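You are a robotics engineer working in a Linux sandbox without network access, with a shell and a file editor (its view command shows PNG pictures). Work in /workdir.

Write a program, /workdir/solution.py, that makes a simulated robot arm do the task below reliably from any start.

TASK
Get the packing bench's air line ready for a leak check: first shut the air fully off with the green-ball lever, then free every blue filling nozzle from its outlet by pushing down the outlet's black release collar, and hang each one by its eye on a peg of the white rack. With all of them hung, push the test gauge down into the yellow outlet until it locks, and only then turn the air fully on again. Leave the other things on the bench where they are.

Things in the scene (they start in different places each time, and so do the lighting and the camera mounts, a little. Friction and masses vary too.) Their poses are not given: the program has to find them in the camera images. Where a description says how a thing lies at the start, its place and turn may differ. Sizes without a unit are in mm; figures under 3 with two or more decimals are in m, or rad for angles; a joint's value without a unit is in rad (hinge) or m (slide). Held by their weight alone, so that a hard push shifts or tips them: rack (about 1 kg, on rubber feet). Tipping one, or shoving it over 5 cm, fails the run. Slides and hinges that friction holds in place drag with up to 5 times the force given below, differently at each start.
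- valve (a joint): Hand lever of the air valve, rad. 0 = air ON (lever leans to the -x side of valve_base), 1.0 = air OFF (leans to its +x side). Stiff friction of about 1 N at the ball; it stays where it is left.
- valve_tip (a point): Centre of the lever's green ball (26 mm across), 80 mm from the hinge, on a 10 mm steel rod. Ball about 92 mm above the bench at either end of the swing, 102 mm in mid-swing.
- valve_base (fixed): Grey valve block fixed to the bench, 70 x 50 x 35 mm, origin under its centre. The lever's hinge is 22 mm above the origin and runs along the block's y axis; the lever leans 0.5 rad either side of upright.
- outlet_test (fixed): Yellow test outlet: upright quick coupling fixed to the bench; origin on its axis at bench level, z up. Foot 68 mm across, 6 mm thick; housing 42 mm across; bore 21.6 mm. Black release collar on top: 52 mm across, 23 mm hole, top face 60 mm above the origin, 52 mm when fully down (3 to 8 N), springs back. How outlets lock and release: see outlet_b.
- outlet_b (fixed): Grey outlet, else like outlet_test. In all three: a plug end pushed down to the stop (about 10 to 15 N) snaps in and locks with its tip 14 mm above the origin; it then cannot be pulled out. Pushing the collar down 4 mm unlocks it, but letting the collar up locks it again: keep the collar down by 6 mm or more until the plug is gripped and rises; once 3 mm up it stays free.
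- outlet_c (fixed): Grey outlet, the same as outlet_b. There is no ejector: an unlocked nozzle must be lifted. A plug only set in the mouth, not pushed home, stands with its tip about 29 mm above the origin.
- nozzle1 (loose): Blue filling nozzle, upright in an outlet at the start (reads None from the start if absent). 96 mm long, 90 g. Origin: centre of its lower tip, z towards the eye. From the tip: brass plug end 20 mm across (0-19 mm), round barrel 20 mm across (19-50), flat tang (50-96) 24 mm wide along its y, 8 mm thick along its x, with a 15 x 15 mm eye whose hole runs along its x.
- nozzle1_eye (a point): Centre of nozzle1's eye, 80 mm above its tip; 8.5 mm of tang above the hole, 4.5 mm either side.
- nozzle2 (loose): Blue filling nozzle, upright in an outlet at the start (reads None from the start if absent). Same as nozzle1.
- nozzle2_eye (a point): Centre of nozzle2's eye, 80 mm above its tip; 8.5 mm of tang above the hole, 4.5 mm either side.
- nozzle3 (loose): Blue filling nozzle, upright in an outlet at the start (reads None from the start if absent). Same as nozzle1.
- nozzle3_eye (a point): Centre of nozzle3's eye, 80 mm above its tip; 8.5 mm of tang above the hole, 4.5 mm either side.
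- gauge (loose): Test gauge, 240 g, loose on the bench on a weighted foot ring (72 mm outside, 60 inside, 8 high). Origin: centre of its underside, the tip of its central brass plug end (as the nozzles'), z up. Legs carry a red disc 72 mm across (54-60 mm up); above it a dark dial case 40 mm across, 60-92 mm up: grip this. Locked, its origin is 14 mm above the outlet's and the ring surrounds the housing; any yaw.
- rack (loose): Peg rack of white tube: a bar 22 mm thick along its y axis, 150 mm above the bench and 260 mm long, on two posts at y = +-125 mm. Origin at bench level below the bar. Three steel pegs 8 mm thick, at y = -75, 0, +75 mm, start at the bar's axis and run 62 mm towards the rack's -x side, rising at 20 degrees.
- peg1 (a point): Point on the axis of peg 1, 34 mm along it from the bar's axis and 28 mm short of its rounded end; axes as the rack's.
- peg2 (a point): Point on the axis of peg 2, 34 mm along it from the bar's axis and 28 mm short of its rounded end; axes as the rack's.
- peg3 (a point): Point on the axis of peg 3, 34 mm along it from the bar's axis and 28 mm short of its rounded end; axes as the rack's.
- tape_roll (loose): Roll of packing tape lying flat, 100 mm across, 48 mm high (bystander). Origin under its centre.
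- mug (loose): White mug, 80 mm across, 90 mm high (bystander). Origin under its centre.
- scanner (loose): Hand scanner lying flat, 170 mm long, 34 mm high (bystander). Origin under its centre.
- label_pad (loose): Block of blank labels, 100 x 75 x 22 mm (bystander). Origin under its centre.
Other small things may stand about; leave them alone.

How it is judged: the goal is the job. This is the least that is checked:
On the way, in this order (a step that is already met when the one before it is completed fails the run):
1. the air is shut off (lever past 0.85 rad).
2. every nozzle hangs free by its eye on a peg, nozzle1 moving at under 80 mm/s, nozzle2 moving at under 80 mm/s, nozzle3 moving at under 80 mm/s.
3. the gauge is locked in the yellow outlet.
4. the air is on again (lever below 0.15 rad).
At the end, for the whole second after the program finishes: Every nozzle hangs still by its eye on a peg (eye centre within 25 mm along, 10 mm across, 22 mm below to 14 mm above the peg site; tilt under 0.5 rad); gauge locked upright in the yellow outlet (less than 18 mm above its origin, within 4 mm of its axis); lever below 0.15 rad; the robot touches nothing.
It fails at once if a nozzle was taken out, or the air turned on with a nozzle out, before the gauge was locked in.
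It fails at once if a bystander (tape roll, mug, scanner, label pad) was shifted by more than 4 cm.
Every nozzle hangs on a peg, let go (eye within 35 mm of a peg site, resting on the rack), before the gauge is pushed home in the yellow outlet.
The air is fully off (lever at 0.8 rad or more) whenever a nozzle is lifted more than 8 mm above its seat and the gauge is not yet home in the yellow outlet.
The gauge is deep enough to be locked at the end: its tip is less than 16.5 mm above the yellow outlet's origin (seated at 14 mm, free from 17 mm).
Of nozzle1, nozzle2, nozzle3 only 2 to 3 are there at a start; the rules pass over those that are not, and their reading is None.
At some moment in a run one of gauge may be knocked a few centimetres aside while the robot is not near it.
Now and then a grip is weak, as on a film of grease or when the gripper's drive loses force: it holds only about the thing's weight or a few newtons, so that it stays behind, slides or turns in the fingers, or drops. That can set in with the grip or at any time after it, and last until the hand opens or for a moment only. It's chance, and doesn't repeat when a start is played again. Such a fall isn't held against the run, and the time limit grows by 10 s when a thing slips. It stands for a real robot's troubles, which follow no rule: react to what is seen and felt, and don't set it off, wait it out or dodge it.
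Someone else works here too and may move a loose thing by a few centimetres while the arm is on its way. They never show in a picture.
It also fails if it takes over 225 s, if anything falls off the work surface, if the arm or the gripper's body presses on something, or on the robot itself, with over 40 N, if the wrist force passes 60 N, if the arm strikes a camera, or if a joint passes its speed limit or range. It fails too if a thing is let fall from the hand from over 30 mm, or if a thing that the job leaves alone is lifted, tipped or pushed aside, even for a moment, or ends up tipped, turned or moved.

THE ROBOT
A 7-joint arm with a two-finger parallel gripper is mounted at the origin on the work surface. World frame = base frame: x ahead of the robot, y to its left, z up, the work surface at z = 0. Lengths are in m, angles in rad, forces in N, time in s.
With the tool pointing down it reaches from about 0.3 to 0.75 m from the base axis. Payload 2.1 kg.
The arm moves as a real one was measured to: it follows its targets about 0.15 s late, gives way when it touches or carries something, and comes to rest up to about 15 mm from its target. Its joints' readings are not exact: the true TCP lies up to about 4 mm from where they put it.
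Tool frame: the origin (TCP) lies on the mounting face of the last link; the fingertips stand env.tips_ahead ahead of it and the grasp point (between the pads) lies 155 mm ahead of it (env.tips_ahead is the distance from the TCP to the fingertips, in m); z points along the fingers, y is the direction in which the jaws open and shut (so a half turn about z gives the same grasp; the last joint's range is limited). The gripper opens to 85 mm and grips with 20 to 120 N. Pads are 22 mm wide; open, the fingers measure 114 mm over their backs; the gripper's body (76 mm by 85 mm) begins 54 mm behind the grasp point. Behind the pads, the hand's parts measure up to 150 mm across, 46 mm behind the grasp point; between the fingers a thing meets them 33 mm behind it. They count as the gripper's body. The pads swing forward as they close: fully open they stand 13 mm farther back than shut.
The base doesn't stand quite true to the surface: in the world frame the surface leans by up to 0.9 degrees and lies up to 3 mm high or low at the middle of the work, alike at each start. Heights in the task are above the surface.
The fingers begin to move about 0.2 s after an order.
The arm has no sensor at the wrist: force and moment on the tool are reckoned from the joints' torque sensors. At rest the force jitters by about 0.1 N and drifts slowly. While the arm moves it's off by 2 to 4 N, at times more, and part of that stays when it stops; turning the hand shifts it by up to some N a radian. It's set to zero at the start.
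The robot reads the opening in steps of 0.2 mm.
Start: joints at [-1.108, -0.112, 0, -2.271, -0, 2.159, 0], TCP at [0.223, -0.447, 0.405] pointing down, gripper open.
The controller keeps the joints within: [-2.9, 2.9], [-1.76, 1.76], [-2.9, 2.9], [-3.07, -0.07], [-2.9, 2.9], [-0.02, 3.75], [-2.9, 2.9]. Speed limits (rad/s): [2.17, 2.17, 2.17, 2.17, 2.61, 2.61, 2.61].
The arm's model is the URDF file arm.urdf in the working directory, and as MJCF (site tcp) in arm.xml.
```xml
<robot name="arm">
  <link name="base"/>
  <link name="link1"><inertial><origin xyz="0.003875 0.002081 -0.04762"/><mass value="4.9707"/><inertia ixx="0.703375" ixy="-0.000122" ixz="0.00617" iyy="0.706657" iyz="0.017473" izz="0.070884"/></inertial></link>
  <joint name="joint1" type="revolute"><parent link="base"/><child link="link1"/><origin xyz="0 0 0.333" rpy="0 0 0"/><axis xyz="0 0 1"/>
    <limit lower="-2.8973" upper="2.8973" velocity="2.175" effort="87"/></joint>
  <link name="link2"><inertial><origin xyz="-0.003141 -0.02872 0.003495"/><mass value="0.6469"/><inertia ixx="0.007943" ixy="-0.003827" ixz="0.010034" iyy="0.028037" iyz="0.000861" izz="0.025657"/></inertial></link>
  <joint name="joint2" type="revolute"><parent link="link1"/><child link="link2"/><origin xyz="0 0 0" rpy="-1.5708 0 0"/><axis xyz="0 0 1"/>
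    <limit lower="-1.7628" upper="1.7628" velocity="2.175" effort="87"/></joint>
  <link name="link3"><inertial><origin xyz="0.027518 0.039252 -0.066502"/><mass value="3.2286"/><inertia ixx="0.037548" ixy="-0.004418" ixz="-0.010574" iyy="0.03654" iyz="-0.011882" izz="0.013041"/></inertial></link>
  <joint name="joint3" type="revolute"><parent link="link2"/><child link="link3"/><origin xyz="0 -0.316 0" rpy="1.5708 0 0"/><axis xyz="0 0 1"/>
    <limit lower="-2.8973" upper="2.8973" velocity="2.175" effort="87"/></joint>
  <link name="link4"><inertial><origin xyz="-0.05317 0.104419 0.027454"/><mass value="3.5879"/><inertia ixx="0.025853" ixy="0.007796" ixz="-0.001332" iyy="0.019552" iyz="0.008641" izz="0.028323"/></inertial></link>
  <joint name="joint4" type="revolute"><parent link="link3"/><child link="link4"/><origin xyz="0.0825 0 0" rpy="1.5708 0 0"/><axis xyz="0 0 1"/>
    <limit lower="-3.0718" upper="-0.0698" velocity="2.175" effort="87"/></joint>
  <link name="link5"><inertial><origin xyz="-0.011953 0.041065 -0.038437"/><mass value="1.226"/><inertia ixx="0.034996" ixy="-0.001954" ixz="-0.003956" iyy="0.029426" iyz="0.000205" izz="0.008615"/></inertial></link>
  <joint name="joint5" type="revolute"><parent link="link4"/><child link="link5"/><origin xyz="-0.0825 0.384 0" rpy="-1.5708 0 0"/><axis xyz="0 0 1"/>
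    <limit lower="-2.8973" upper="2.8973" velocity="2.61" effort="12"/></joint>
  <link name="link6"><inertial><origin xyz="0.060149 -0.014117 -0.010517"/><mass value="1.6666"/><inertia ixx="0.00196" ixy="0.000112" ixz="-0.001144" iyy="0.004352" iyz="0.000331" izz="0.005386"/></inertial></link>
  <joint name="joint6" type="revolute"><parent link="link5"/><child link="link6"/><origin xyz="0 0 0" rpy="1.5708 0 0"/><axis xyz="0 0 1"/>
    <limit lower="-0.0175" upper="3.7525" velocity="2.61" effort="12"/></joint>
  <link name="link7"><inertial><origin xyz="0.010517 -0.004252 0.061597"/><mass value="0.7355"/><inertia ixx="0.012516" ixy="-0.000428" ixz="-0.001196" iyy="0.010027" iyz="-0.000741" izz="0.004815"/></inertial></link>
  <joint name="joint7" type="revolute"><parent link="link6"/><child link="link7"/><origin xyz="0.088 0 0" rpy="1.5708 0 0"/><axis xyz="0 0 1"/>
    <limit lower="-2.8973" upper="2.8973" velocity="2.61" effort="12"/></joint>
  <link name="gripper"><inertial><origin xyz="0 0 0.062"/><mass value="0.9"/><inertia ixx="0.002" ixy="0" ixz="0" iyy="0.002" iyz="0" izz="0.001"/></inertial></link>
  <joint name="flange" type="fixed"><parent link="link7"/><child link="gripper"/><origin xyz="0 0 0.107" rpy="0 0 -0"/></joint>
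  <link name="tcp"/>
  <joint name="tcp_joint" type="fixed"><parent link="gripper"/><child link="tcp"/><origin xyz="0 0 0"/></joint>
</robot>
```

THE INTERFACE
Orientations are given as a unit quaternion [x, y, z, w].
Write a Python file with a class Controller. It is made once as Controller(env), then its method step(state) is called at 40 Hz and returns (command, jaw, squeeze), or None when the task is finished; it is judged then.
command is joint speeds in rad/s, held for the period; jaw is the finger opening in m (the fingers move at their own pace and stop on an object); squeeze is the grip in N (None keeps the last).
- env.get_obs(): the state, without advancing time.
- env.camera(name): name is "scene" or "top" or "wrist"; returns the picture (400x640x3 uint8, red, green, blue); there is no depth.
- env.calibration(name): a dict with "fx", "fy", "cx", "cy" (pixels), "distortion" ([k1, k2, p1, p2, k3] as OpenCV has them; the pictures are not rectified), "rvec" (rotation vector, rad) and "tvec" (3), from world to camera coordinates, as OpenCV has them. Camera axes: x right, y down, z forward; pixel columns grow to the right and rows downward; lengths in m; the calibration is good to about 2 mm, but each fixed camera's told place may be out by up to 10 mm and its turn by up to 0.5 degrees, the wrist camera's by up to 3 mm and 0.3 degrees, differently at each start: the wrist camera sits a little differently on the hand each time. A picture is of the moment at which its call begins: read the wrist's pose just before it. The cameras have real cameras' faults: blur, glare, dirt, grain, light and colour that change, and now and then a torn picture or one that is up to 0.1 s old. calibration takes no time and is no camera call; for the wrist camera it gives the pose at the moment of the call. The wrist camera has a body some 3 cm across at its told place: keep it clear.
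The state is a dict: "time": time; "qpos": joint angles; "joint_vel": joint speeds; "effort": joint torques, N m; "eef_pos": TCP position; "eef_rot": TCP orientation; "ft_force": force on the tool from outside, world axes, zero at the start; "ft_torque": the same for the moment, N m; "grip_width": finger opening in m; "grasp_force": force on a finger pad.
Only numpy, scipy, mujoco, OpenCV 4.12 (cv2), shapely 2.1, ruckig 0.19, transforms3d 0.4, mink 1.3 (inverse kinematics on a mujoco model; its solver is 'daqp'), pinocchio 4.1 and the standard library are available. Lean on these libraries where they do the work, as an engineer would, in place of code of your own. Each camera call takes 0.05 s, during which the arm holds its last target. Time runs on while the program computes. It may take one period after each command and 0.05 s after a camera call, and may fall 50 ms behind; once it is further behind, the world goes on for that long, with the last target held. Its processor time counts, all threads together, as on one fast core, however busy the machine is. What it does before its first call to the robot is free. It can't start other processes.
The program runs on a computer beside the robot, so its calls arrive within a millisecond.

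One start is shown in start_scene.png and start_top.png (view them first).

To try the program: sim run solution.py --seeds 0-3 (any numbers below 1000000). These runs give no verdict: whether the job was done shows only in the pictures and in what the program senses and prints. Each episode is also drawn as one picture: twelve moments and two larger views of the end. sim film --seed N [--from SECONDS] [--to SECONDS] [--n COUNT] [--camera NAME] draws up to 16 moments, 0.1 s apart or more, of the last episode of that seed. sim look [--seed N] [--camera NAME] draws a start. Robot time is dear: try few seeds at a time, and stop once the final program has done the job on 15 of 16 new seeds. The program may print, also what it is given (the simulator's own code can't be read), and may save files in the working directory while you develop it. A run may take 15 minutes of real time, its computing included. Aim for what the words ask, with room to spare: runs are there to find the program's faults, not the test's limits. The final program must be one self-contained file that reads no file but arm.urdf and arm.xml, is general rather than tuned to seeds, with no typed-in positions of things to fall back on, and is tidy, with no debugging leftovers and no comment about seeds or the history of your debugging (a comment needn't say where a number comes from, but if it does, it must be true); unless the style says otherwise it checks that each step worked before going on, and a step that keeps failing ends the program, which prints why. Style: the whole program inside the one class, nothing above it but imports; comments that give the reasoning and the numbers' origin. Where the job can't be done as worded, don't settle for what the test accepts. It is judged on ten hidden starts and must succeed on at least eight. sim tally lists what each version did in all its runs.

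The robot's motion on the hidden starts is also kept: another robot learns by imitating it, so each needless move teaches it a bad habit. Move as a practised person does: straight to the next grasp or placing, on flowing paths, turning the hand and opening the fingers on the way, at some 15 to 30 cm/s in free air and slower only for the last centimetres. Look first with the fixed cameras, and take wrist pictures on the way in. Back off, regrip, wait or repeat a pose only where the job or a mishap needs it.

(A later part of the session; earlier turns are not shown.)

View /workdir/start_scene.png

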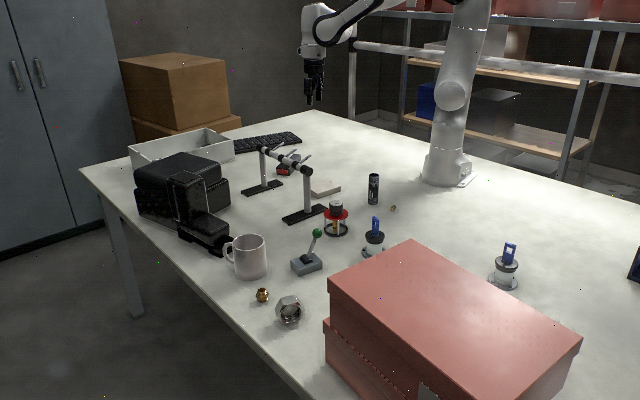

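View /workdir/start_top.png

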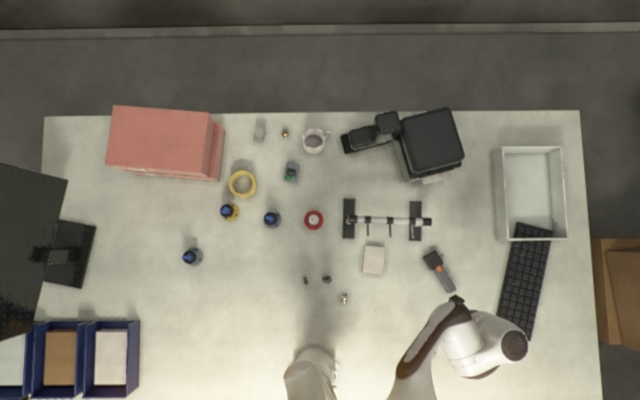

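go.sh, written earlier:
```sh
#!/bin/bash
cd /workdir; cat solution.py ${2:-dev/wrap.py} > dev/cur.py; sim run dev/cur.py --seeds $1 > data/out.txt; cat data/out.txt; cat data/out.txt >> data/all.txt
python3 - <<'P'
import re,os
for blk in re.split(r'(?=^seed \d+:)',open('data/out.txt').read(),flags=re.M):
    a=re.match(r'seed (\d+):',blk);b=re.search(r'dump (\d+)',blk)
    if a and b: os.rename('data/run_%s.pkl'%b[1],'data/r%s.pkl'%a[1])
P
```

```bash
cd /workdir && sed -n 1,420p solution.py
```

```bash
cd /workdir && sed -n 421,800p solution.py
```

```bash
cd /workdir && sed -n 801,1200p solution.py
```

```bash
cd /workdir && cat dev/go.sh dev/wrap.py dev/off.py dev/rep.py dev/armsim.py; ls dev data pics; sim tally
```

```text
from types import SimpleNamespace as Record

import cv2
import mujoco
import numpy as np
from scipy.spatial.transform import Rotation


class Controller:
    """Air off, nozzles onto the rack, gauge into the yellow outlet, air on.

    The job is one generator that yields once per control period. The top camera finds things
    roughly; on the way in, their outlines are fitted to wrist pictures and filtered. Motion is a
    sum of overlapping smooth strokes, so corners round off and corrections blend in.

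    A hand pose is (x, y, z, yaw, pitch, roll) of the point between the shut fingertips, with all
    angles zero when the hand points down and its camera is on the robot's side. Shapes are
    written in mm; everything else is in m, rad, N and s.
    """

    class Failure(Exception):
        """A step kept failing, or cannot be done safely."""

    class Slip(Exception):
        """The held thing has left the fingers."""

    PERIOD = 0.025
    TRIES = 4
    CRUISE = 0.28
    DOWN = np.diag([1., -1., -1.])

    # The arm as fitted to a recording of free moves: joint and Cartesian springs and dampers
    # towards the target, dry friction and a steady torque in each joint, and a dead time.
    JOINT_K, JOINT_D = np.diag([40., 30, 50, 25, 35, 25, 10]), np.diag([4., 6, 5, 5, 3, 2, 1])
    TOOL_K, TOOL_D = np.diag([750.] * 3 + [15.] * 3), np.diag([37.] * 3 + [2.] * 3)
    FRICTION = np.array([.9, 1.3, .7, 1., .9, .9, .48])
    BIAS = np.array([0, -.7, -.1, .42, 0, -.19, .08])
    LAG = 0.1
    MOVED = [0, 1, 3, 4, 5, 6]  # joint 3 stays at zero, which keeps the elbow up

    # Paints of a shape's parts. HIDE only covers others; the rest have an RGB weighting in which
    # they are brighter than their surroundings.
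    HIDE, WHITE, DARK, STEEL, SLATE, BLUE, RED, GREEN, YELLOW = range(1, 10)
    TINT = {WHITE: (.33, .34, .33), DARK: (-.33, -.34, -.33), STEEL: (-.33, -.34, -.33), SLATE: (-1.5, 0, 1.5),
            BLUE: (-.6, -.4, 1), RED: (1, -.5, -.5), GREEN: (-.6, 1, -.4), YELLOW: (.5, .5, -1)}

    # Directions in which the hand may be told to yield.
    FIRM, UPRIGHT, LEVEL, ALL_WAYS = np.eye(3)[:0], np.eye(3)[2:], np.eye(3)[:2], np.eye(3)

    PEG_RISE = np.radians(20)
    PEG_AXIS = np.array([-np.cos(PEG_RISE), 0, np.sin(PEG_RISE)])
    EYE = np.array([0, 0, .080])

    def __init__(self, env):
        self.env = env
        cv2.setNumThreads(1)
        self.model = mujoco.MjModel.from_xml_path('arm.xml')
        self.data = mujoco.MjData(self.model)
        self.tip = np.array([0, 0, env.tips_ahead])
        self.state = self.target = None
        self.jaw, self.squeeze = 0.085, 20.
        self.strokes, self.arrival, self.lead = [], 0., 0.
        self.integral, self.anti_friction = np.zeros(7), np.zeros(7)
        self.push, self.push_now = np.zeros(3), np.zeros(3)
        self.soft = self.FIRM
        self.force = np.zeros(3)
        self.mount, self.lens = np.zeros(3), np.zeros(6)
        self.things, self.held = [], None
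        self.hung = []
        self.make_shapes()
        self.make_plan_grid()
        self.job = self.run()

    def step(self, state):
        self.state = state
        self.force += 0.35 * (state['ft_force'] - self.force)
        try:
            if self.held and state['grip_width'] < self.held.width - 0.006:
                self.held = None
                self.job.throw(self.Slip())
            else:
                next(self.job)
        except StopIteration:
            return None
        except self.Failure as why:
            print(f'Stopped at {self.now:.1f} s: {why}')
            return None
        return self.track(), self.jaw, self.squeeze

    def say(self, text):
        print(f'{self.now:5.1f} s  {text}')

    # ---------------------------------------------------------------- the job

    def run(self):
        self.target = self.state['qpos'].copy()
        self.solved = self.target.copy()
        self.last = self.state
        self.base = self.pose()
        self.survey()
        yield from self.find_camera_mount()
        yield from self.turn_valve(1.)
        while self.full_outlets():
            outlet = min(self.full_outlets(), key=lambda o: np.linalg.norm(o.p - self.goal[:3]))
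            yield from self.move_nozzle(outlet)
        yield from self.fit_gauge()
        yield from self.turn_valve(0.)
        yield from self.wait_until(self.arrival + self.LAG)
        self.say('done')

    def full_outlets(self):
        return [outlet for outlet in self.outlets if outlet.full]

    def turn_valve(self, angle):
        """Grip the ball and lead it along its arc to the stop."""
        ball = self.lever
        for _ in range(self.TRIES):
            self.jaw, self.squeeze = 0.044, 25.
            lean = self.clearest([(0, 0, roll) for roll in (0, .2, -.2, .4, -.4)], ball,
                                 lambda turn: [self.at_ball(a, turn) for a in (0, .5, 1)])
            grip = lambda rise=0.: self.at_ball(ball.angle, lean, rise)
            if not (yield from self.close_in(ball, lambda: grip(0.036))):
                raise self.Failure('the wrist camera does not show the green ball')
            yield from self.descend(ball, grip)
            yield from self.wait_until(self.arrival - 0.2)
            hinge = ball.p - self.swing(ball.angle)
            if (yield from self.close_on(0.025)):
                # Aim a little past the stop: the arm is soft and lags under the lever's drag.
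                sign, ahead = np.sign(angle - ball.angle), self.turn(ball.yaw)[:, 0]
                start, middle, end = (self.at_ball(a, lean) for a in np.linspace(ball.angle, angle + 0.08 * sign, 3))
                in_hand = lambda: self.lever_angle(ball.p + self.pose()[:3] - start[:3] - hinge)
                self.soft, rest = self.turn(ball.yaw).T[1:], self.force.copy()
                self.stroke(end, 0.11, bulge=(middle - (start + end) / 2)[2])
                yield from self.wait_for(lambda: sign * (in_hand() - angle) > -0.005 or self.state['grip_width'] < 0.015
                                         or sign * (rest - self.force) @ ahead > 14, self.arrival - self.now + 0.5)
                ball.angle = in_hand()
                ball.p = hinge + self.swing(ball.angle)
                self.relax()
            yield from self.let_go(0.044)
            self.stroke(grip(0.065), 0.16)
            yield from self.wait(0.35)
            self.blur(ball, 0.02, 0)
            for _ in range(self.TRIES):
                if (yield from self.look(ball)):
                    ball.angle = self.lever_angle(ball.p - hinge)
                    if abs(ball.angle - angle) < 0.1:
                        self.say(f'air {"off" if angle else "on"}, lever at {ball.angle:.2f} rad')
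                        return
                    break
            self.say('the lever is not at its stop')
        raise self.Failure('the lever would not go to its stop')

    def swing(self, angle):
        """From the valve's origin to its ball."""
        return self.turn(self.lever.yaw) @ self.ball_at(angle) / 1000

    def lever_angle(self, swing):
        return float(np.clip(0.5 + np.arcsin(np.clip(swing @ self.turn(self.lever.yaw)[:, 0] / 0.08, -1, 1)), 0, 1))

    def at_ball(self, angle, turn, rise=0.):
        """Hand pose with the fingertips 12 mm past the ball's centre when the lever is at this angle."""
        angles = np.add(turn, (self.lever.yaw, 0, 0))
        centre = self.lever.p - self.swing(self.lever.angle) + self.swing(angle)
        return np.r_[centre + self.turn(*angles)[:, 2] * (rise - 0.012), angles]

    def move_nozzle(self, outlet):
        for _ in range(self.TRIES):
            try:
                if (yield from self.free_nozzle(outlet)):
                    yield from self.hang_nozzle()
                if not outlet.full:
                    return
            except self.Slip:
                self.say('the nozzle slipped')
                self.brake()
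                yield from self.let_go(0.034)
                if not outlet.full:
                    yield from self.wait(1.5)
                    yield from self.wrist_view()
                    raise self.Failure('lost a nozzle')
        raise self.Failure('a nozzle would not come out of its outlet')

    def free_nozzle(self, outlet):
        """Press the collar with the fingertips astride the tang, shut them on its edges and lift.

        Gripping the edges leaves the eye open between the fingers, ready for the peg.
        """
        self.jaw, self.squeeze = 0.034, 40.
        above = lambda height: np.r_[outlet.p + outlet.R[:, 2] * height, self.yaw(outlet.R), 0, 0]
        if not (yield from self.close_in(outlet, lambda: above(outlet.seat + 0.115))):
            self.say('no nozzle there after all')
            outlet.full = False
            return False
        yield from self.descend(outlet, lambda: above(outlet.seat + 0.039))
        rest = self.force[2]
        if (yield from self.wait_for(lambda: self.force[2] - rest > 12, self.arrival - self.now - 0.3)):
            self.say('the fingers met something above the collar')
            self.relax()
            return False
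        if outlet.seat < 0.02:
            # The collar's spring takes up to 8 N.
            self.soft, self.push[2] = self.UPRIGHT, -10
            yield from self.wait_until(self.arrival + 0.1)
            if not (yield from self.wait_for(lambda: self.force[2] - rest > 8 and self.speed() < 0.003, 0.6)):
                self.push[2] = -16
                yield from self.wait(0.3)
            self.say(f'collar down {(above(0.060)[2] - self.pose()[2]) * 1000:.1f} mm, {self.force[2] - rest:.1f} N')
        else:
            yield from self.wait_until(self.arrival)
        if (yield from self.close_on(0.024)):
            # With the collar down, 38 mm of the nozzle stick out past the fingertips.
            self.take(self.NOZZLE, self.DOWN, self.tip + (0, 0, 0.038))
            self.relax()
            self.soft = self.LEVEL
            self.stroke(np.r_[(outlet.p + outlet.R[:, 2] * 0.125), self.goal[3:]], 0.12)
            if not (yield from self.wait_for(lambda: self.force[2] - rest < -14, self.arrival - self.now - 0.5)):
                yield from self.check_hold()
                self.soft, outlet.full = self.FIRM, False
                return True
        self.say('the nozzle is still locked')
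        self.relax()
        yield from self.let_go(0.034)
        return False

    def hang_nozzle(self):
        peg = self.choose_peg()
        for _ in range(self.TRIES):
            # The camera only sees the pegs from above, so the path arcs over and comes down before one.
            # The nozzle leans with the peg's rise, which opens the eye from 3 to 6 mm of play.
            before = lambda tilt=0.26: self.on_peg(peg, 0.088, tilt)
            if not (yield from self.close_in(self.rack, lambda: before(0) + (0, 0, 0.09, 0, 0, 0))):
                raise self.Failure('the wrist camera does not show the rack')
            yield from self.descend(self.rack, before, 0.12)
            yield from self.check_hold()
            self.stroke(before(), least=0.4)
            yield from self.wait_until(self.arrival - 0.3)
            self.stroke(self.on_peg(peg, 0.046, 0.26), 0.05)
            yield from self.wait(0.4)
            # About 3.5 N at the peg would start to tip the rack.
            rest, ahead = self.force.copy(), self.rack.R[:, 0]
            blocked = yield from self.wait_for(lambda: (rest - self.force) @ ahead > 2.5, self.arrival - self.now - 0.35)
            if not blocked:
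                self.stroke(self.on_peg(peg, 0.034, 0.08, sag=0.001), duration=0.7)
                yield from self.wait_until(self.arrival - 0.25)
                blocked = (yield from self.check_hold()) > 0.006
            if not blocked:
                break
            self.say('the eye missed the peg')
            self.relax()
            self.stroke(before(), 0.08)
            yield from self.wait_until(self.arrival - 0.1)
        else:
            raise self.Failure('the eye would not go over the peg')
        yield from self.let_go(0.042)
        self.stroke(self.goal + (0, 0, 0.085, 0, 0, 0), 0.18)
        yield from self.wait_until(self.arrival - 0.5)
        if not (yield from self.hangs_on(peg)):
            raise self.Failure('nozzle not on the peg')
        self.hung.append(peg)
        self.say('nozzle hung')

    def choose_peg(self):
        """Fill from the far side, so that the hung nozzles do not hide the rack on the way in."""
        pegs = [-0.075, 0., 0.075][-(len(self.hung) + len(self.full_outlets()) + 1):]
        return next(peg for peg in pegs if peg not in self.hung)

    def hangs_on(self, peg):
        """Whether a wrist picture shows a nozzle hanging from this peg."""
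        R = self.rack.R @ self.turn(0, 0.1)
        poses = [(R, self.rack.p + self.rack.R @ ((0, peg, 0.147) + along * self.PEG_AXIS) - R @ self.EYE)
                 for along in (0.018, 0.034)]
        for _ in range(self.TRIES):
            view = yield from self.wrist_view()
            R, p = yield from self.search(view, self.NOZZLE, poses, 24)
            fit = R is not None and (yield from self.fit(view, self.NOZZLE, R, p, [.004] * 3 + [.1] * 3))
            if fit and fit.by_paint.get(self.BLUE, 0) > 0.35:
                return True
        return False

    def on_peg(self, peg, along, tilt, sag=0.):
        """Hand pose that puts the held nozzle's eye on a peg's axis, its top tilted to the bar."""
        eye = self.rack.p + self.rack.R @ ((0, peg, 0.15 - sag) + along * self.PEG_AXIS)
        up = self.DOWN @ self.held.R[:, 2]
        return self.carrying(self.EYE, eye, (self.yaw(self.rack.R), tilt - np.arctan2(up[0], up[2]), 0))

    def carrying(self, point, place, angles):
        """Hand pose with these angles that puts a point of the held thing at a place."""
        offset = self.held.p + self.held.R @ point - self.tip
        return np.r_[place - self.turn(*angles) @ self.DOWN @ offset, angles]

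    def fit_gauge(self):
        for _ in range(self.TRIES):
            try:
                if (yield from self.take_gauge()):
                    yield from self.plug_gauge()
                    return
            except self.Slip:
                self.say('the gauge slipped')
                self.brake()
                yield from self.let_go(0.062)
                if self.gauge.lifted:
                    yield from self.wait(1.5)
                    yield from self.wrist_view()
                    raise self.Failure('lost the gauge')
        raise self.Failure('the gauge would not lock in the yellow outlet')

    def take_gauge(self):
        gauge = self.gauge
        self.jaw, self.squeeze = 0.062, 60.
        at = lambda turn, rise=0.: np.r_[gauge.p + gauge.R[:, 2] * (0.066 + rise), turn]
        turn = self.clearest([(a, 0, 0) for a in (0, .4, -.4, .8, -.8, 1.2, -1.2)], gauge, lambda t: [at(t)])
        if not (yield from self.close_in(gauge, lambda: at(turn, 0.05))):
            return False
        yield from self.descend(gauge, lambda: at(turn))
        yield from self.wait_until(self.arrival - 0.2)
        if (yield from self.close_on(0.039)):
            R, p = self.in_tool(gauge.R, gauge.p)
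            self.take(self.GAUGE, R, p * (1, 0, 1))
            self.push[2] = 2.4  # its weight
            self.stroke(self.goal + (0, 0, 0.06, 0, 0, 0), 0.14)
            yield from self.wait_until(self.arrival - 0.55)
            yield from self.check_hold()
            gauge.lifted = True
            return True
        yield from self.let_go(0.062)
        return False

    def plug_gauge(self):
        outlet = self.test_outlet
        turn = self.goal[3:]
        at = lambda height: self.carrying(np.zeros(3), outlet.p + outlet.R[:, 2] * height, turn)
        height = lambda: self.pose()[2] - at(0.)[2]
        if not (yield from self.close_in(outlet, lambda: at(0.088))):
            raise self.Failure('the wrist camera does not show the yellow outlet')
        yield from self.check_hold()
        self.stroke(at(0.088), least=0.35)
        self.stroke(at(0.028), 0.05)
        rest = self.force[2]
        yield from self.wait_for(lambda: height() < 0.062, 2.)
        self.soft = self.LEVEL
        yield from self.wait_for(lambda: height() < 0.035, 2.)
        self.stroke(at(0.014), duration=0.6)
        self.soft, self.push[2] = self.ALL_WAYS, -18
        yield from self.wait_until(self.arrival + 0.1)
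        yield from self.wait_for(lambda: self.speed() < 0.003, 1.)
        self.say(f'gauge at {height() * 1000:.1f} mm, {self.force[2] - rest:.1f} N')
        yield from self.check_hold()
        self.relax()
        yield from self.let_go(0.056)
        self.gauge.p = outlet.p + (0, 0, 0.014)

    # ---------------------------------------------------------------- shared steps

    def close_in(self, thing, goal):
        """Travel to goal(), steering by pictures of the thing; false if they do not show it.

        Returns as the hand starts to slow down, so that the next stroke can take over.
        """
        self.travel(goal())
        self.blur(thing, 0.0015, 0.004)
        seen = missed = due = 0
        while missed < 6:
            left = self.arrival - self.now
            if seen >= 2 and left < 0.62:
                to_go = np.abs(self.goal - self.reference(np.array([self.now + 0.2]))[0])
                if left < 0.45 and to_go[:2].max() < 0.003 and to_go[3:].max() < 0.06:
                    return True
            elif self.now >= due and (left < 0.62 or left < 1.7 and self.in_sight(thing)):
                due = self.now + 0.22
                if (yield from self.look(thing)):
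                    seen += 1
                    self.stroke(goal(), 0.15, least=max(0.4, self.arrival - self.now - 0.35))
                elif left < 0.62:
                    missed += 1
                continue
            yield
        return seen > 0

    def descend(self, thing, goal, speed=0.09):
        """Start the last stretch to goal(), and trim it by one more picture."""
        self.stroke(goal(), speed)
        yield from self.wait(0.15)
        if (yield from self.look(thing)):
            self.stroke(goal(), least=0.5)

    def close_on(self, width):
        """Shut the fingers; true if they stop on something of about this width."""
        self.jaw = 0.
        yield from self.wait(0.25)
        yield from self.wait_for(lambda: self.state['grip_width'] < width - 0.008 or self.state['grip_width'] < width + 0.004
                                 and self.state['grasp_force'] > 0.6 * self.squeeze, 0.6)
        self.say(f"grip {self.state['grip_width'] * 1000:.1f} mm {self.state['grasp_force']:.0f} N")
        return abs(self.state['grip_width'] - width) < 0.005

    def take(self, shape, R, p):
        self.held = Record(shape=shape, R=R, p=p, width=self.state['grip_width'])

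    def let_go(self, opening):
        self.jaw, self.held = opening, None
        self.push[:] = 0
        yield from self.wait_for(lambda: self.state['grip_width'] > opening - 0.008, 1.)
        self.soft = self.FIRM

    def check_hold(self):
        """Measure where the held thing sits in the hand. Returns how far it has shifted."""
        held = self.held
        nozzle = held.shape is self.NOZZLE
        view = yield from self.wrist_view(bare=True)
        spread = (.003, .001, .0007, .01, .02, .01) if nozzle else (.003, .002, .003, .002, .002, .001)
        fit = yield from self.fit(view.from_tool, held.shape, held.R, held.p, spread, (10, 6, 3, 2.5))
        if not fit:
            return 0
        point = self.EYE if nozzle else np.zeros(3)
        shift = fit.p + fit.R @ point - held.p - held.R @ point
        self.say(f'hold {np.round((fit.p + fit.R @ point) * 1000, 1)} {np.round(shift * 1000, 1)} {fit.good:.2f}')
        if fit.good > 0.3:
            held.R, held.p = fit.R, fit.p
        return np.linalg.norm(shift)

    def wait(self, seconds):
```

```text
        yield from self.wait_until(self.now + seconds)

    def wait_until(self, time):
        while self.now < time:
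            yield

    def wait_for(self, condition, seconds):
        end = self.now + seconds
        while not condition():
            if self.now >= end:
                return False
            yield
        return True

    # ---------------------------------------------------------------- paths

    @property
    def now(self):
        return self.state['time']

    @property
    def goal(self):
        return self.base + sum(stroke.change for stroke in self.strokes)

    @staticmethod
    def progress(time, duration):
        """Share of a stroke done: smooth ramps of up to 0.6 s either side of a steady cruise."""
        ramp = min(duration / 2, 0.6)
        time = np.clip(time, 0, duration)
        up, down = np.minimum(time / ramp, 1), np.minimum((duration - time) / ramp, 1)
        area = lambda u: ramp * (u ** 3 - u ** 4 / 2 - u + 0.5)
        return (time - ramp / 2 + area(up) - area(down)) / (duration - ramp)

    @staticmethod
    def pace(change, speed):
        """Duration of a stroke that keeps to this top speed, 1.2 rad/s and a gentle acceleration."""
        length = np.linalg.norm(change[:3])
        cruise = max(length / speed, np.linalg.norm(change[3:]) / 1.2)
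        return max(cruise + min(cruise, 0.6), 2.4 * np.sqrt(length), 0.1)

    def stroke(self, goal, speed=CRUISE, duration=None, least=0., delay=0., bulge=0.):
        """Add a straight move, or an arc of height bulge, to those under way."""
        change = goal - self.goal
        duration = duration or max(self.pace(change, speed), least)
        self.strokes.append(Record(start=self.now + delay, duration=duration, change=change, bulge=bulge))
        self.arrival = max(self.arrival, self.now + delay + duration)

    def reference(self, times):
        poses = np.tile(self.base, (len(times), 1))
        for stroke in self.strokes:
            done = self.progress(times - stroke.start, stroke.duration)
            poses += done[:, None] * stroke.change
            poses[:, 2] += 4 * stroke.bulge * done * (1 - done)
        return poses

    def relax(self):
        """Stop where the hand is, and stop pushing."""
        self.base, self.strokes, self.arrival = self.pose(), [], self.now
        self.push[:] = self.integral[:] = 0

    def brake(self):
        """Give up the strokes under way for the second half of one that is now at its top speed."""
        before, now = self.reference(self.now - np.array([0.01, 0]))
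        change = (now - before) / 0.01 * 0.3
        self.base, self.strokes, self.arrival = now - change / 2, [], self.now
        self.stroke(now + change / 2, duration=0.6, delay=-0.3)

    def travel(self, goal):
        """Rise, cross and sink, overlapping the three as far as the things on the way allow."""
        start = self.goal
        share = np.linspace(0, 1, 60)
        length = np.linalg.norm(goal[:2] - start[:2])
        floor = self.floor(start[:2] + share[:, None] * (goal - start)[:2])
        away = np.minimum(share, 1 - share) * length > 0.003
        if length < 0.012:
            self.stroke(goal, 0.15)
            return
        top = max(floor.max() + 0.008, start[2], goal[2] + 0.025)
        self.stroke(np.r_[start[:2], top, start[3:]])
        across = self.pace((goal - start) * (1, 1, 0, 1, 1, 1), self.CRUISE)
        sink = max(self.pace(np.r_[top - goal[2], 0, 0, 0], 0.14), 0.9)
        ticks = np.linspace(0, across, 200)
        times = np.interp(share, self.progress(ticks, across), ticks)
        for delay in np.arange(0, 3, 0.05):
            height = self.reference(self.now + delay + times)[:, 2]
            if np.all(height[away] >= floor[away]):
                break
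        for later in np.arange(max(across - sink + 0.45, 0), across + 0.05, 0.05):
            if np.all((height - (top - goal[2]) * self.progress(times - later, sink))[away] >= floor[away]):
                break
        self.stroke(np.r_[goal[:2], top, goal[3:]], duration=across, delay=delay)
        self.stroke(goal, duration=sink, delay=delay + later)

    def obstacles(self, but=None):
        """Balls (x, y, z, radius) that cover everything tall enough to meet the hand."""
        def chain(thing, a, b, radius):
            return np.c_[thing.p + np.linspace(a, b, 12) @ thing.R.T, np.full(12, radius)]
        rack = self.rack
        balls = [chain(rack, (0, 0, .15), (0, y, .15), .014) for y in (-.13, .13)]
        balls += [chain(rack, (0, y, 0), (0, y, .15), .012) for y in (-.125, .125)]
        balls += [chain(rack, (0, y, .15), (0, y, .15) + .058 * self.PEG_AXIS, .005) for y in (-.075, 0, .075)]
        balls += [chain(rack, (-.03, y, .08), (-.03, y, .165), .014) for y in self.hung]
        balls += [chain(o, (0, 0, .03), (0, 0, .1), .013) for o in self.full_outlets() if o is not but]
        if but is not self.lever:
            balls.append(chain(self.lever, (0, 0, 0), -self.swing(self.lever.angle), .013))
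        if but is not self.gauge and not (self.held and self.held.shape is self.GAUGE):
            balls.append(chain(self.gauge, (0, 0, .03), (0, 0, .075), .026))
        return np.vstack(balls)

    def floor(self, places):
        """Lowest safe fingertip height over each place."""
        balls = self.obstacles()
        gap = np.linalg.norm(places[:, None] - balls[:, :2], axis=2) - balls[:, 3]
        top, drop = balls[:, 2] + balls[:, 3], 0.
        if self.held:
            drop = max(self.held.p[2] - self.tip[2], 0)
        # The fingers and their load reach 55 mm sideways; the knuckles 90 mm, but 40 mm higher.
        # Things the survey does not locate, like the mug, are taken to be up to 100 mm high.
        need = np.where(gap < 0.055, top + drop, np.where(gap < 0.09, top - 0.04, 0))
        return np.maximum(need.max(1), 0.1 + drop) + 0.016

    def clearance(self, pose, balls):
        """Least distance from the hand, taken as boxes, to the balls."""
        half = self.jaw * 500
        boxes = np.array([[(-12, -half - 12, 130), (12, half + 12, 173)],  # pads
                          [(-20, -half - 32, 100), (20, half + 32, 136)],  # finger links
                          [(-20, -66 - half / 5, 45), (20, 66 + half / 5, 100)],  # knuckles
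                          [(-38, -43, 0), (38, 43, 101)],  # body
                          [(-93, -27, 0), (-38, 7, 48)],  # camera
                          [(-55, -55, -150), (55, 55, 0)]]) / 1000  # wrist
        local = (balls[:, :3] - pose[:3]) @ self.turn(*pose[3:]) @ self.DOWN + self.tip
        outside = np.maximum(boxes[:, 0] - local[:, None], local[:, None] - boxes[:, 1])
        distance = np.linalg.norm(outside.clip(0), axis=2) + outside.max(2).clip(None, 0)
        return (distance - balls[:, 3:]).min()

    def clearest(self, turns, thing, poses):
        """The first of the hand's turns that leaves 14 mm of room at all poses, else the roomiest."""
        balls = self.obstacles(but=thing)
        room = [min(0.014, *(self.clearance(pose, balls) for pose in poses(turn))) for turn in turns]
        if max(room) < 0.002:
            raise self.Failure(f'the hand has no room at the {thing.name}')
        return np.array(turns[np.argmax(room)], float)

    # ---------------------------------------------------------------- following the path

    @staticmethod
    def turn(yaw, pitch=0., roll=0.):
        return Rotation.from_euler('ZYX', [yaw, pitch, roll]).as_matrix()

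    @staticmethod
    def yaw(R):
        return np.arctan2(R[1, 0], R[0, 0])

    def tool(self):
        return Rotation.from_quat(self.state['eef_rot']).as_matrix(), self.state['eef_pos']

    def pose(self):
        R, p = self.tool()
        return np.r_[p + R @ self.tip, Rotation.from_matrix(R @ self.DOWN).as_euler('ZYX')]

    def in_tool(self, R, p):
        tool_R, tool_p = self.tool()
        return tool_R.T @ R, tool_R.T @ (p - tool_p)

    def kinematics(self, q):
        """Fingertip place, tool rotation, and the Jacobians of the fingertip and of the TCP."""
        self.data.qpos[:] = q
        mujoco.mj_kinematics(self.model, self.data)
        mujoco.mj_comPos(self.model, self.data)
        tcp = np.zeros((6, 7))
        mujoco.mj_jacSite(self.model, self.data, tcp[:3], tcp[3:], 0)
        R = self.data.site_xmat[0].reshape(3, 3).copy()
        arm = R @ self.tip
        return self.data.site_xpos[0] + arm, R, np.vstack([tcp[:3] - self.skew(arm) @ tcp[3:], tcp[3:]]), tcp

    @staticmethod
    def skew(v):
        return np.array([[0, -v[2], v[1]], [v[2], 0, -v[0]], [-v[1], v[0], 0]])

    def twist(self):
        return self.kinematics(self.state['qpos'])[2] @ self.state['joint_vel']

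    def speed(self):
        return np.linalg.norm(self.state['eef_pos'] - self.last['eef_pos']) / max(self.now - self.last['time'], 1e-3)

    def solve(self, pose, q):
        """Inverse kinematics by Newton steps from a nearby q."""
        goal, q = self.turn(*pose[3:]) @ self.DOWN, q.copy()
        for _ in range(8):
            p, R, J, _ = self.kinematics(q)
            error = np.r_[pose[:3] - p, cv2.Rodrigues(goal @ R.T)[0][:, 0]]
            J = J[:, self.MOVED]
            q[self.MOVED] += np.linalg.solve(J.T @ J + 1e-5 * np.eye(6), J.T @ error)
            if np.abs(error).max() < 3e-4:
                break
        return q.clip(self.model.jnt_range[:, 0] + 0.06, self.model.jnt_range[:, 1] - 0.06)

    def track(self):
        """Joint speeds that place the arm's target where its springs give the torque needed.

        Left alone, friction stops the fingertips many mm short. So the target leads the path by
        what inertia, damping, friction and the wanted push take, plus feedback on the error. The
        gains were tuned on the fitted model. Along the soft directions there is no feedback,
        so that the hand yields to what it touches.
        """
        dt, q = self.PERIOD, self.state['qpos']
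        for stroke in [s for s in self.strokes if s.start + s.duration < self.now - 0.2]:
            self.base = self.base + stroke.change
        self.strokes = [s for s in self.strokes if s.start + s.duration >= self.now - 0.2]
        times = self.now + np.r_[self.lead - dt * np.arange(3), -self.LAG, -self.LAG - dt]
        path = [self.solved]
        for pose in self.reference(times):
            path.append(self.solve(pose, path[-1]))
        self.solved, before, earlier, due, was_due = path[1:]
        velocity = (self.solved - before) / dt
        _, _, J, tcp = self.kinematics(q)
        mujoco.mj_crb(self.model, self.data)
        inertia = np.zeros(7)
        mujoco.mj_mulM(self.model, self.data, inertia, (self.solved - 2 * before + earlier) / dt ** 2)
        stiffness = self.JOINT_K + tcp.T @ self.TOOL_K @ tcp
        damping = self.JOINT_D + tcp.T @ self.TOOL_D @ tcp

        give = np.linalg.solve(stiffness, J[:3].T @ self.soft.T)
        firm = np.eye(7) - give @ np.linalg.solve(self.soft @ J[:3] @ give, self.soft @ J[:3])
        error = firm @ (due - q)
        rate = (due - was_due) / dt - (q - self.last['qpos']) / max(self.now - self.last['time'], dt)
        # Less than the whole friction is cancelled, so that the joints cannot hunt.
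        urge = np.tanh((0.1 * velocity + error + 0.025 * firm @ rate) / 0.0008)
        self.anti_friction += 0.7 * (0.85 * self.FRICTION * urge - self.anti_friction)
        self.integral = np.clip(self.integral + 2 * dt * stiffness @ error, -self.FRICTION, self.FRICTION)
        self.push_now += np.clip(self.push - self.push_now, -40 * dt, 80 * dt)
        torque = (inertia + damping @ velocity + self.BIAS + self.anti_friction + self.integral
                  + J[:3].T @ self.push_now)
        target = self.solved + 0.4 * error + np.linalg.solve(stiffness, torque)
        command = (target - self.target) / dt
        command /= max(1, np.abs(command).max() / 1.9)
        self.target += command * dt
        self.last = self.state
        return command

    # ---------------------------------------------------------------- shapes

    @staticmethod
    def box(x, y, z):
        return np.array([(a, b, c) for a in x for b in y for c in z]) / 1000

    @staticmethod
    def rod(a, b, radius, sides=36):
        a, b = np.array(a, float), np.array(b, float)
        angle = np.linspace(0, 2 * np.pi, sides, endpoint=False)
        ring = radius * np.c_[np.cos(angle), np.sin(angle)] @ np.linalg.svd([b - a])[2][1:]
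        return np.vstack([a + ring, b + ring]) / 1000

    @staticmethod
    def ball(centre, radius):
        k = np.arange(200) + 0.5
        z, angle = 1 - k / 100, k * np.pi * (3 - 5 ** 0.5)
        flat = np.sqrt(1 - z * z)
        return (centre + radius * np.c_[flat * np.cos(angle), flat * np.sin(angle), z]) / 1000

    @staticmethod
    def ball_at(angle):
        return np.array([80 * np.sin(angle - 0.5), 0, 22 + 80 * np.cos(angle - 0.5)])

    def make_shapes(self):
        """Each shape is a list of (paint, corners of a convex part).

        Sizes are the task's, trimmed to where the rounded edges appear in wrist pictures; the
        rack's sleeves, caps and feet and the collar's skirt were measured in such pictures.
        """
        disc = lambda radius, low, high: self.rod((0, 0, low), (0, 0, high), radius)
        bar = lambda a, b, radius: self.rod((0, a, 150), (0, b, 150), radius)
        tang = lambda w, hole: [(self.BLUE, self.box((-3.8, 3.8), y, z)) for y, z in (
            ((-w, w), (50, 72.3)), ((-w, -hole), (50, 95.8)), ((hole, w), (50, 95.8)), ((-w, w), (87.7, 95.8)))]
        self.NOZZLE = [(self.YELLOW, disc(9.7, 7, 19)), (self.BLUE, disc(9.7, 19, 50))] + tang(11.5, 7.8)
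        self.STANDING = tang(11.7, 7.8)
        self.BALL = [(self.GREEN, self.ball(0, 12.4))]
        self.COLLAR = [(self.DARK, disc(23.7, 45.7, 54)), (self.DARK, disc(25.5, 54, 60))]
        self.YELLOW_FOOT = [(self.YELLOW, disc(33.3, 0, 6)), (self.YELLOW, disc(21, 6, 45))]
        self.GAUGE = [(self.RED, disc(35.6, 54, 60)), (self.HIDE, disc(20.5, 60, 92))]
        self.GAUGE_BULK = [(self.HIDE, disc(37, 0, 92))]
        self.RACK = []
        for side in (-1, 1):
            self.RACK += [(self.HIDE, self.box((-70, 70), (side * 103, side * 147), (0, 10))),
                          (self.DARK, bar(side * 110.3, side * 140.3, 14.2)),
                          (self.WHITE, bar(side * 11, side * 64, 11)), (self.WHITE, bar(side * 86, side * 110.3, 11))]
        for y in (-75, 0, 75):
            root, end = (0, y, 150) + 13 * self.PEG_AXIS, (0, y, 150) + 58.2 * self.PEG_AXIS
            self.RACK += [(self.DARK, bar(y - 11, y + 11, 12.8)),
                          (self.STEEL, np.vstack([self.rod(root, end, 3.9, 16), self.ball(end, 3.9)[::2]]))]

    def shape(self, thing):
        if thing is self.lever:
            return self.BALL
        if thing is self.rack:
            hung = [(self.HIDE, self.box((-48, -12), (y * 1000 - 15, y * 1000 + 15), (140, 182))) for y in self.hung]
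            return self.RACK + hung
        if thing is self.gauge:
            return self.GAUGE
        nozzle = [(paint, part + (0, 0, thing.seat)) for paint, part in self.STANDING if thing.full]
        if thing.full:
            nozzle.append((self.HIDE, self.rod((0, 0, 60), (0, 0, 50 + thing.seat * 1000), 11.5, 12)))
        return self.COLLAR + nozzle + self.YELLOW_FOOT * (thing is self.test_outlet)

    def hand_shape(self):
        """The fingers in the tool frame, matched to wrist pictures; the pads swing on 57.5 mm links."""
        half = self.state['grip_width'] * 500
        tip = 116.2 + np.sqrt(57.5 ** 2 - (half - 5.7) ** 2)
        parts = [(self.HIDE, self.box((-38, 38), (-18, 18), (60, 74)))]
        for side in (-1, 1):
            def link(*pins):
                return self.HIDE, np.vstack([self.box((-x, x), (side * (y - 5), side * (y + 5)), (z - 6, z + 6))
                                             for x, y, z in pins])
            parts += [(self.DARK, self.box((-8.8, 11), (side * (half + .15), side * (half + 7.5)), (tip - 37, tip))),
                      link((7, half + 10, tip - 11), (14, half + 10, tip - 45)),
                      link((14, half + 6, tip - 45), (14, half + 27, tip - 50)),
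                      link((19.5, half + 6.5, tip - 52), (19.5, 13.2, 71.7)),
                      link((14, half + 27, tip - 50), (14, 61 + half / 7, 85 - half / 2))]
        return parts

    # ---------------------------------------------------------------- pictures

    def make_view(self, image, calibration):
        c = calibration
        K = np.array([[c['fx'], 0, c['cx']], [0, c['fy'], c['cy']], [0, 0, 1]])
        if np.any(c['distortion']):
            image = cv2.undistort(image, K, np.asarray(c['distortion']))
        # Most of a picture is the pale bench, so its colour sets exposure and white balance.
        bench = np.percentile(image[:300:6, ::6].reshape(-1, 3), 70, axis=0).clip(1)
        return Record(image=image, K=K, R=Rotation.from_rotvec(c['rvec']).as_matrix(), t=np.array(c['tvec']),
                      bench=bench, tints={}, mask=np.zeros(image.shape[:2], np.uint8))

    def wrist_view(self, bare=False):
        """A wrist picture with the corrected camera pose; the hand and, unless bare, its load masked."""
        # The target stands still during the call, so it is sent half that time ahead beforehand.
        self.lead = 0.025
        yield
        self.lead = 0.
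        calibration = self.env.calibration('wrist')
        R, p = self.tool()
        twist, hand = self.twist(), self.hand_shape()
        view = self.make_view(self.env.camera('wrist'), calibration)
        self.state = self.env.get_obs()
        # The lens errors leave the fingertips' image in place, since the mount was calibrated on it.
        squint, slant, zoom = self.lens[:3], self.lens[3:5], self.lens[5]
        tip = view.R @ (p + R @ (self.tip + self.mount)) + view.t
        view.K[:2, 2] += np.diag(view.K)[:2] * slant
        view.K[[0, 1], [0, 1]] *= 1 + zoom
        local_R = view.R @ R @ Rotation.from_rotvec(squint).as_matrix().T
        local_t = tip + tip[2] * np.r_[-slant, zoom] - local_R @ self.tip
        view.from_tool = Record(**{**vars(view), 'R': local_R, 't': local_t})
        view.R, view.t = local_R @ R.T, local_t - local_R @ R.T @ p
        view.tool_R, view.tip, view.twist, view.hand = R, p + R @ self.tip, twist, hand
        # Seen from the camera, a held nozzle's edges lie right beside the fingers.
        cover = [] if bare and self.held.shape is self.NOZZLE else [part for _, part in hand]
        if self.held and not bare:
            shape = self.GAUGE_BULK if self.held.shape is self.GAUGE else self.held.shape
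            cover += [part @ self.held.R.T + self.held.p for _, part in shape]
        for part in cover:
            cv2.fillConvexPoly(view.mask, cv2.convexHull(np.rint(self.project(view.from_tool, part)).astype(np.int32)), 1)
        return view

    def tint(self, view, paint):
        weights = self.TINT[paint]
        if weights not in view.tints:
            mixed = cv2.transform(view.image.astype(np.float32), (weights / view.bench)[None])
            view.tints[weights] = cv2.GaussianBlur(mixed, (0, 0), 1.)
        return view.tints[weights]

    @staticmethod
    def project(view, points):
        scaled = (points @ view.R.T + view.t) @ view.K.T
        return scaled[..., :2] / np.maximum(scaled[..., 2:], 0.01)

    @staticmethod
    def sample(image, pixels):
        return cv2.remap(image, pixels.astype(np.float32), None, cv2.INTER_CUBIC, borderMode=cv2.BORDER_REPLICATE)

    def outline(self, view, shape, R, p, step=3):
        """Points of the shape's visible outline, with their outward normals in the picture and paints."""
```

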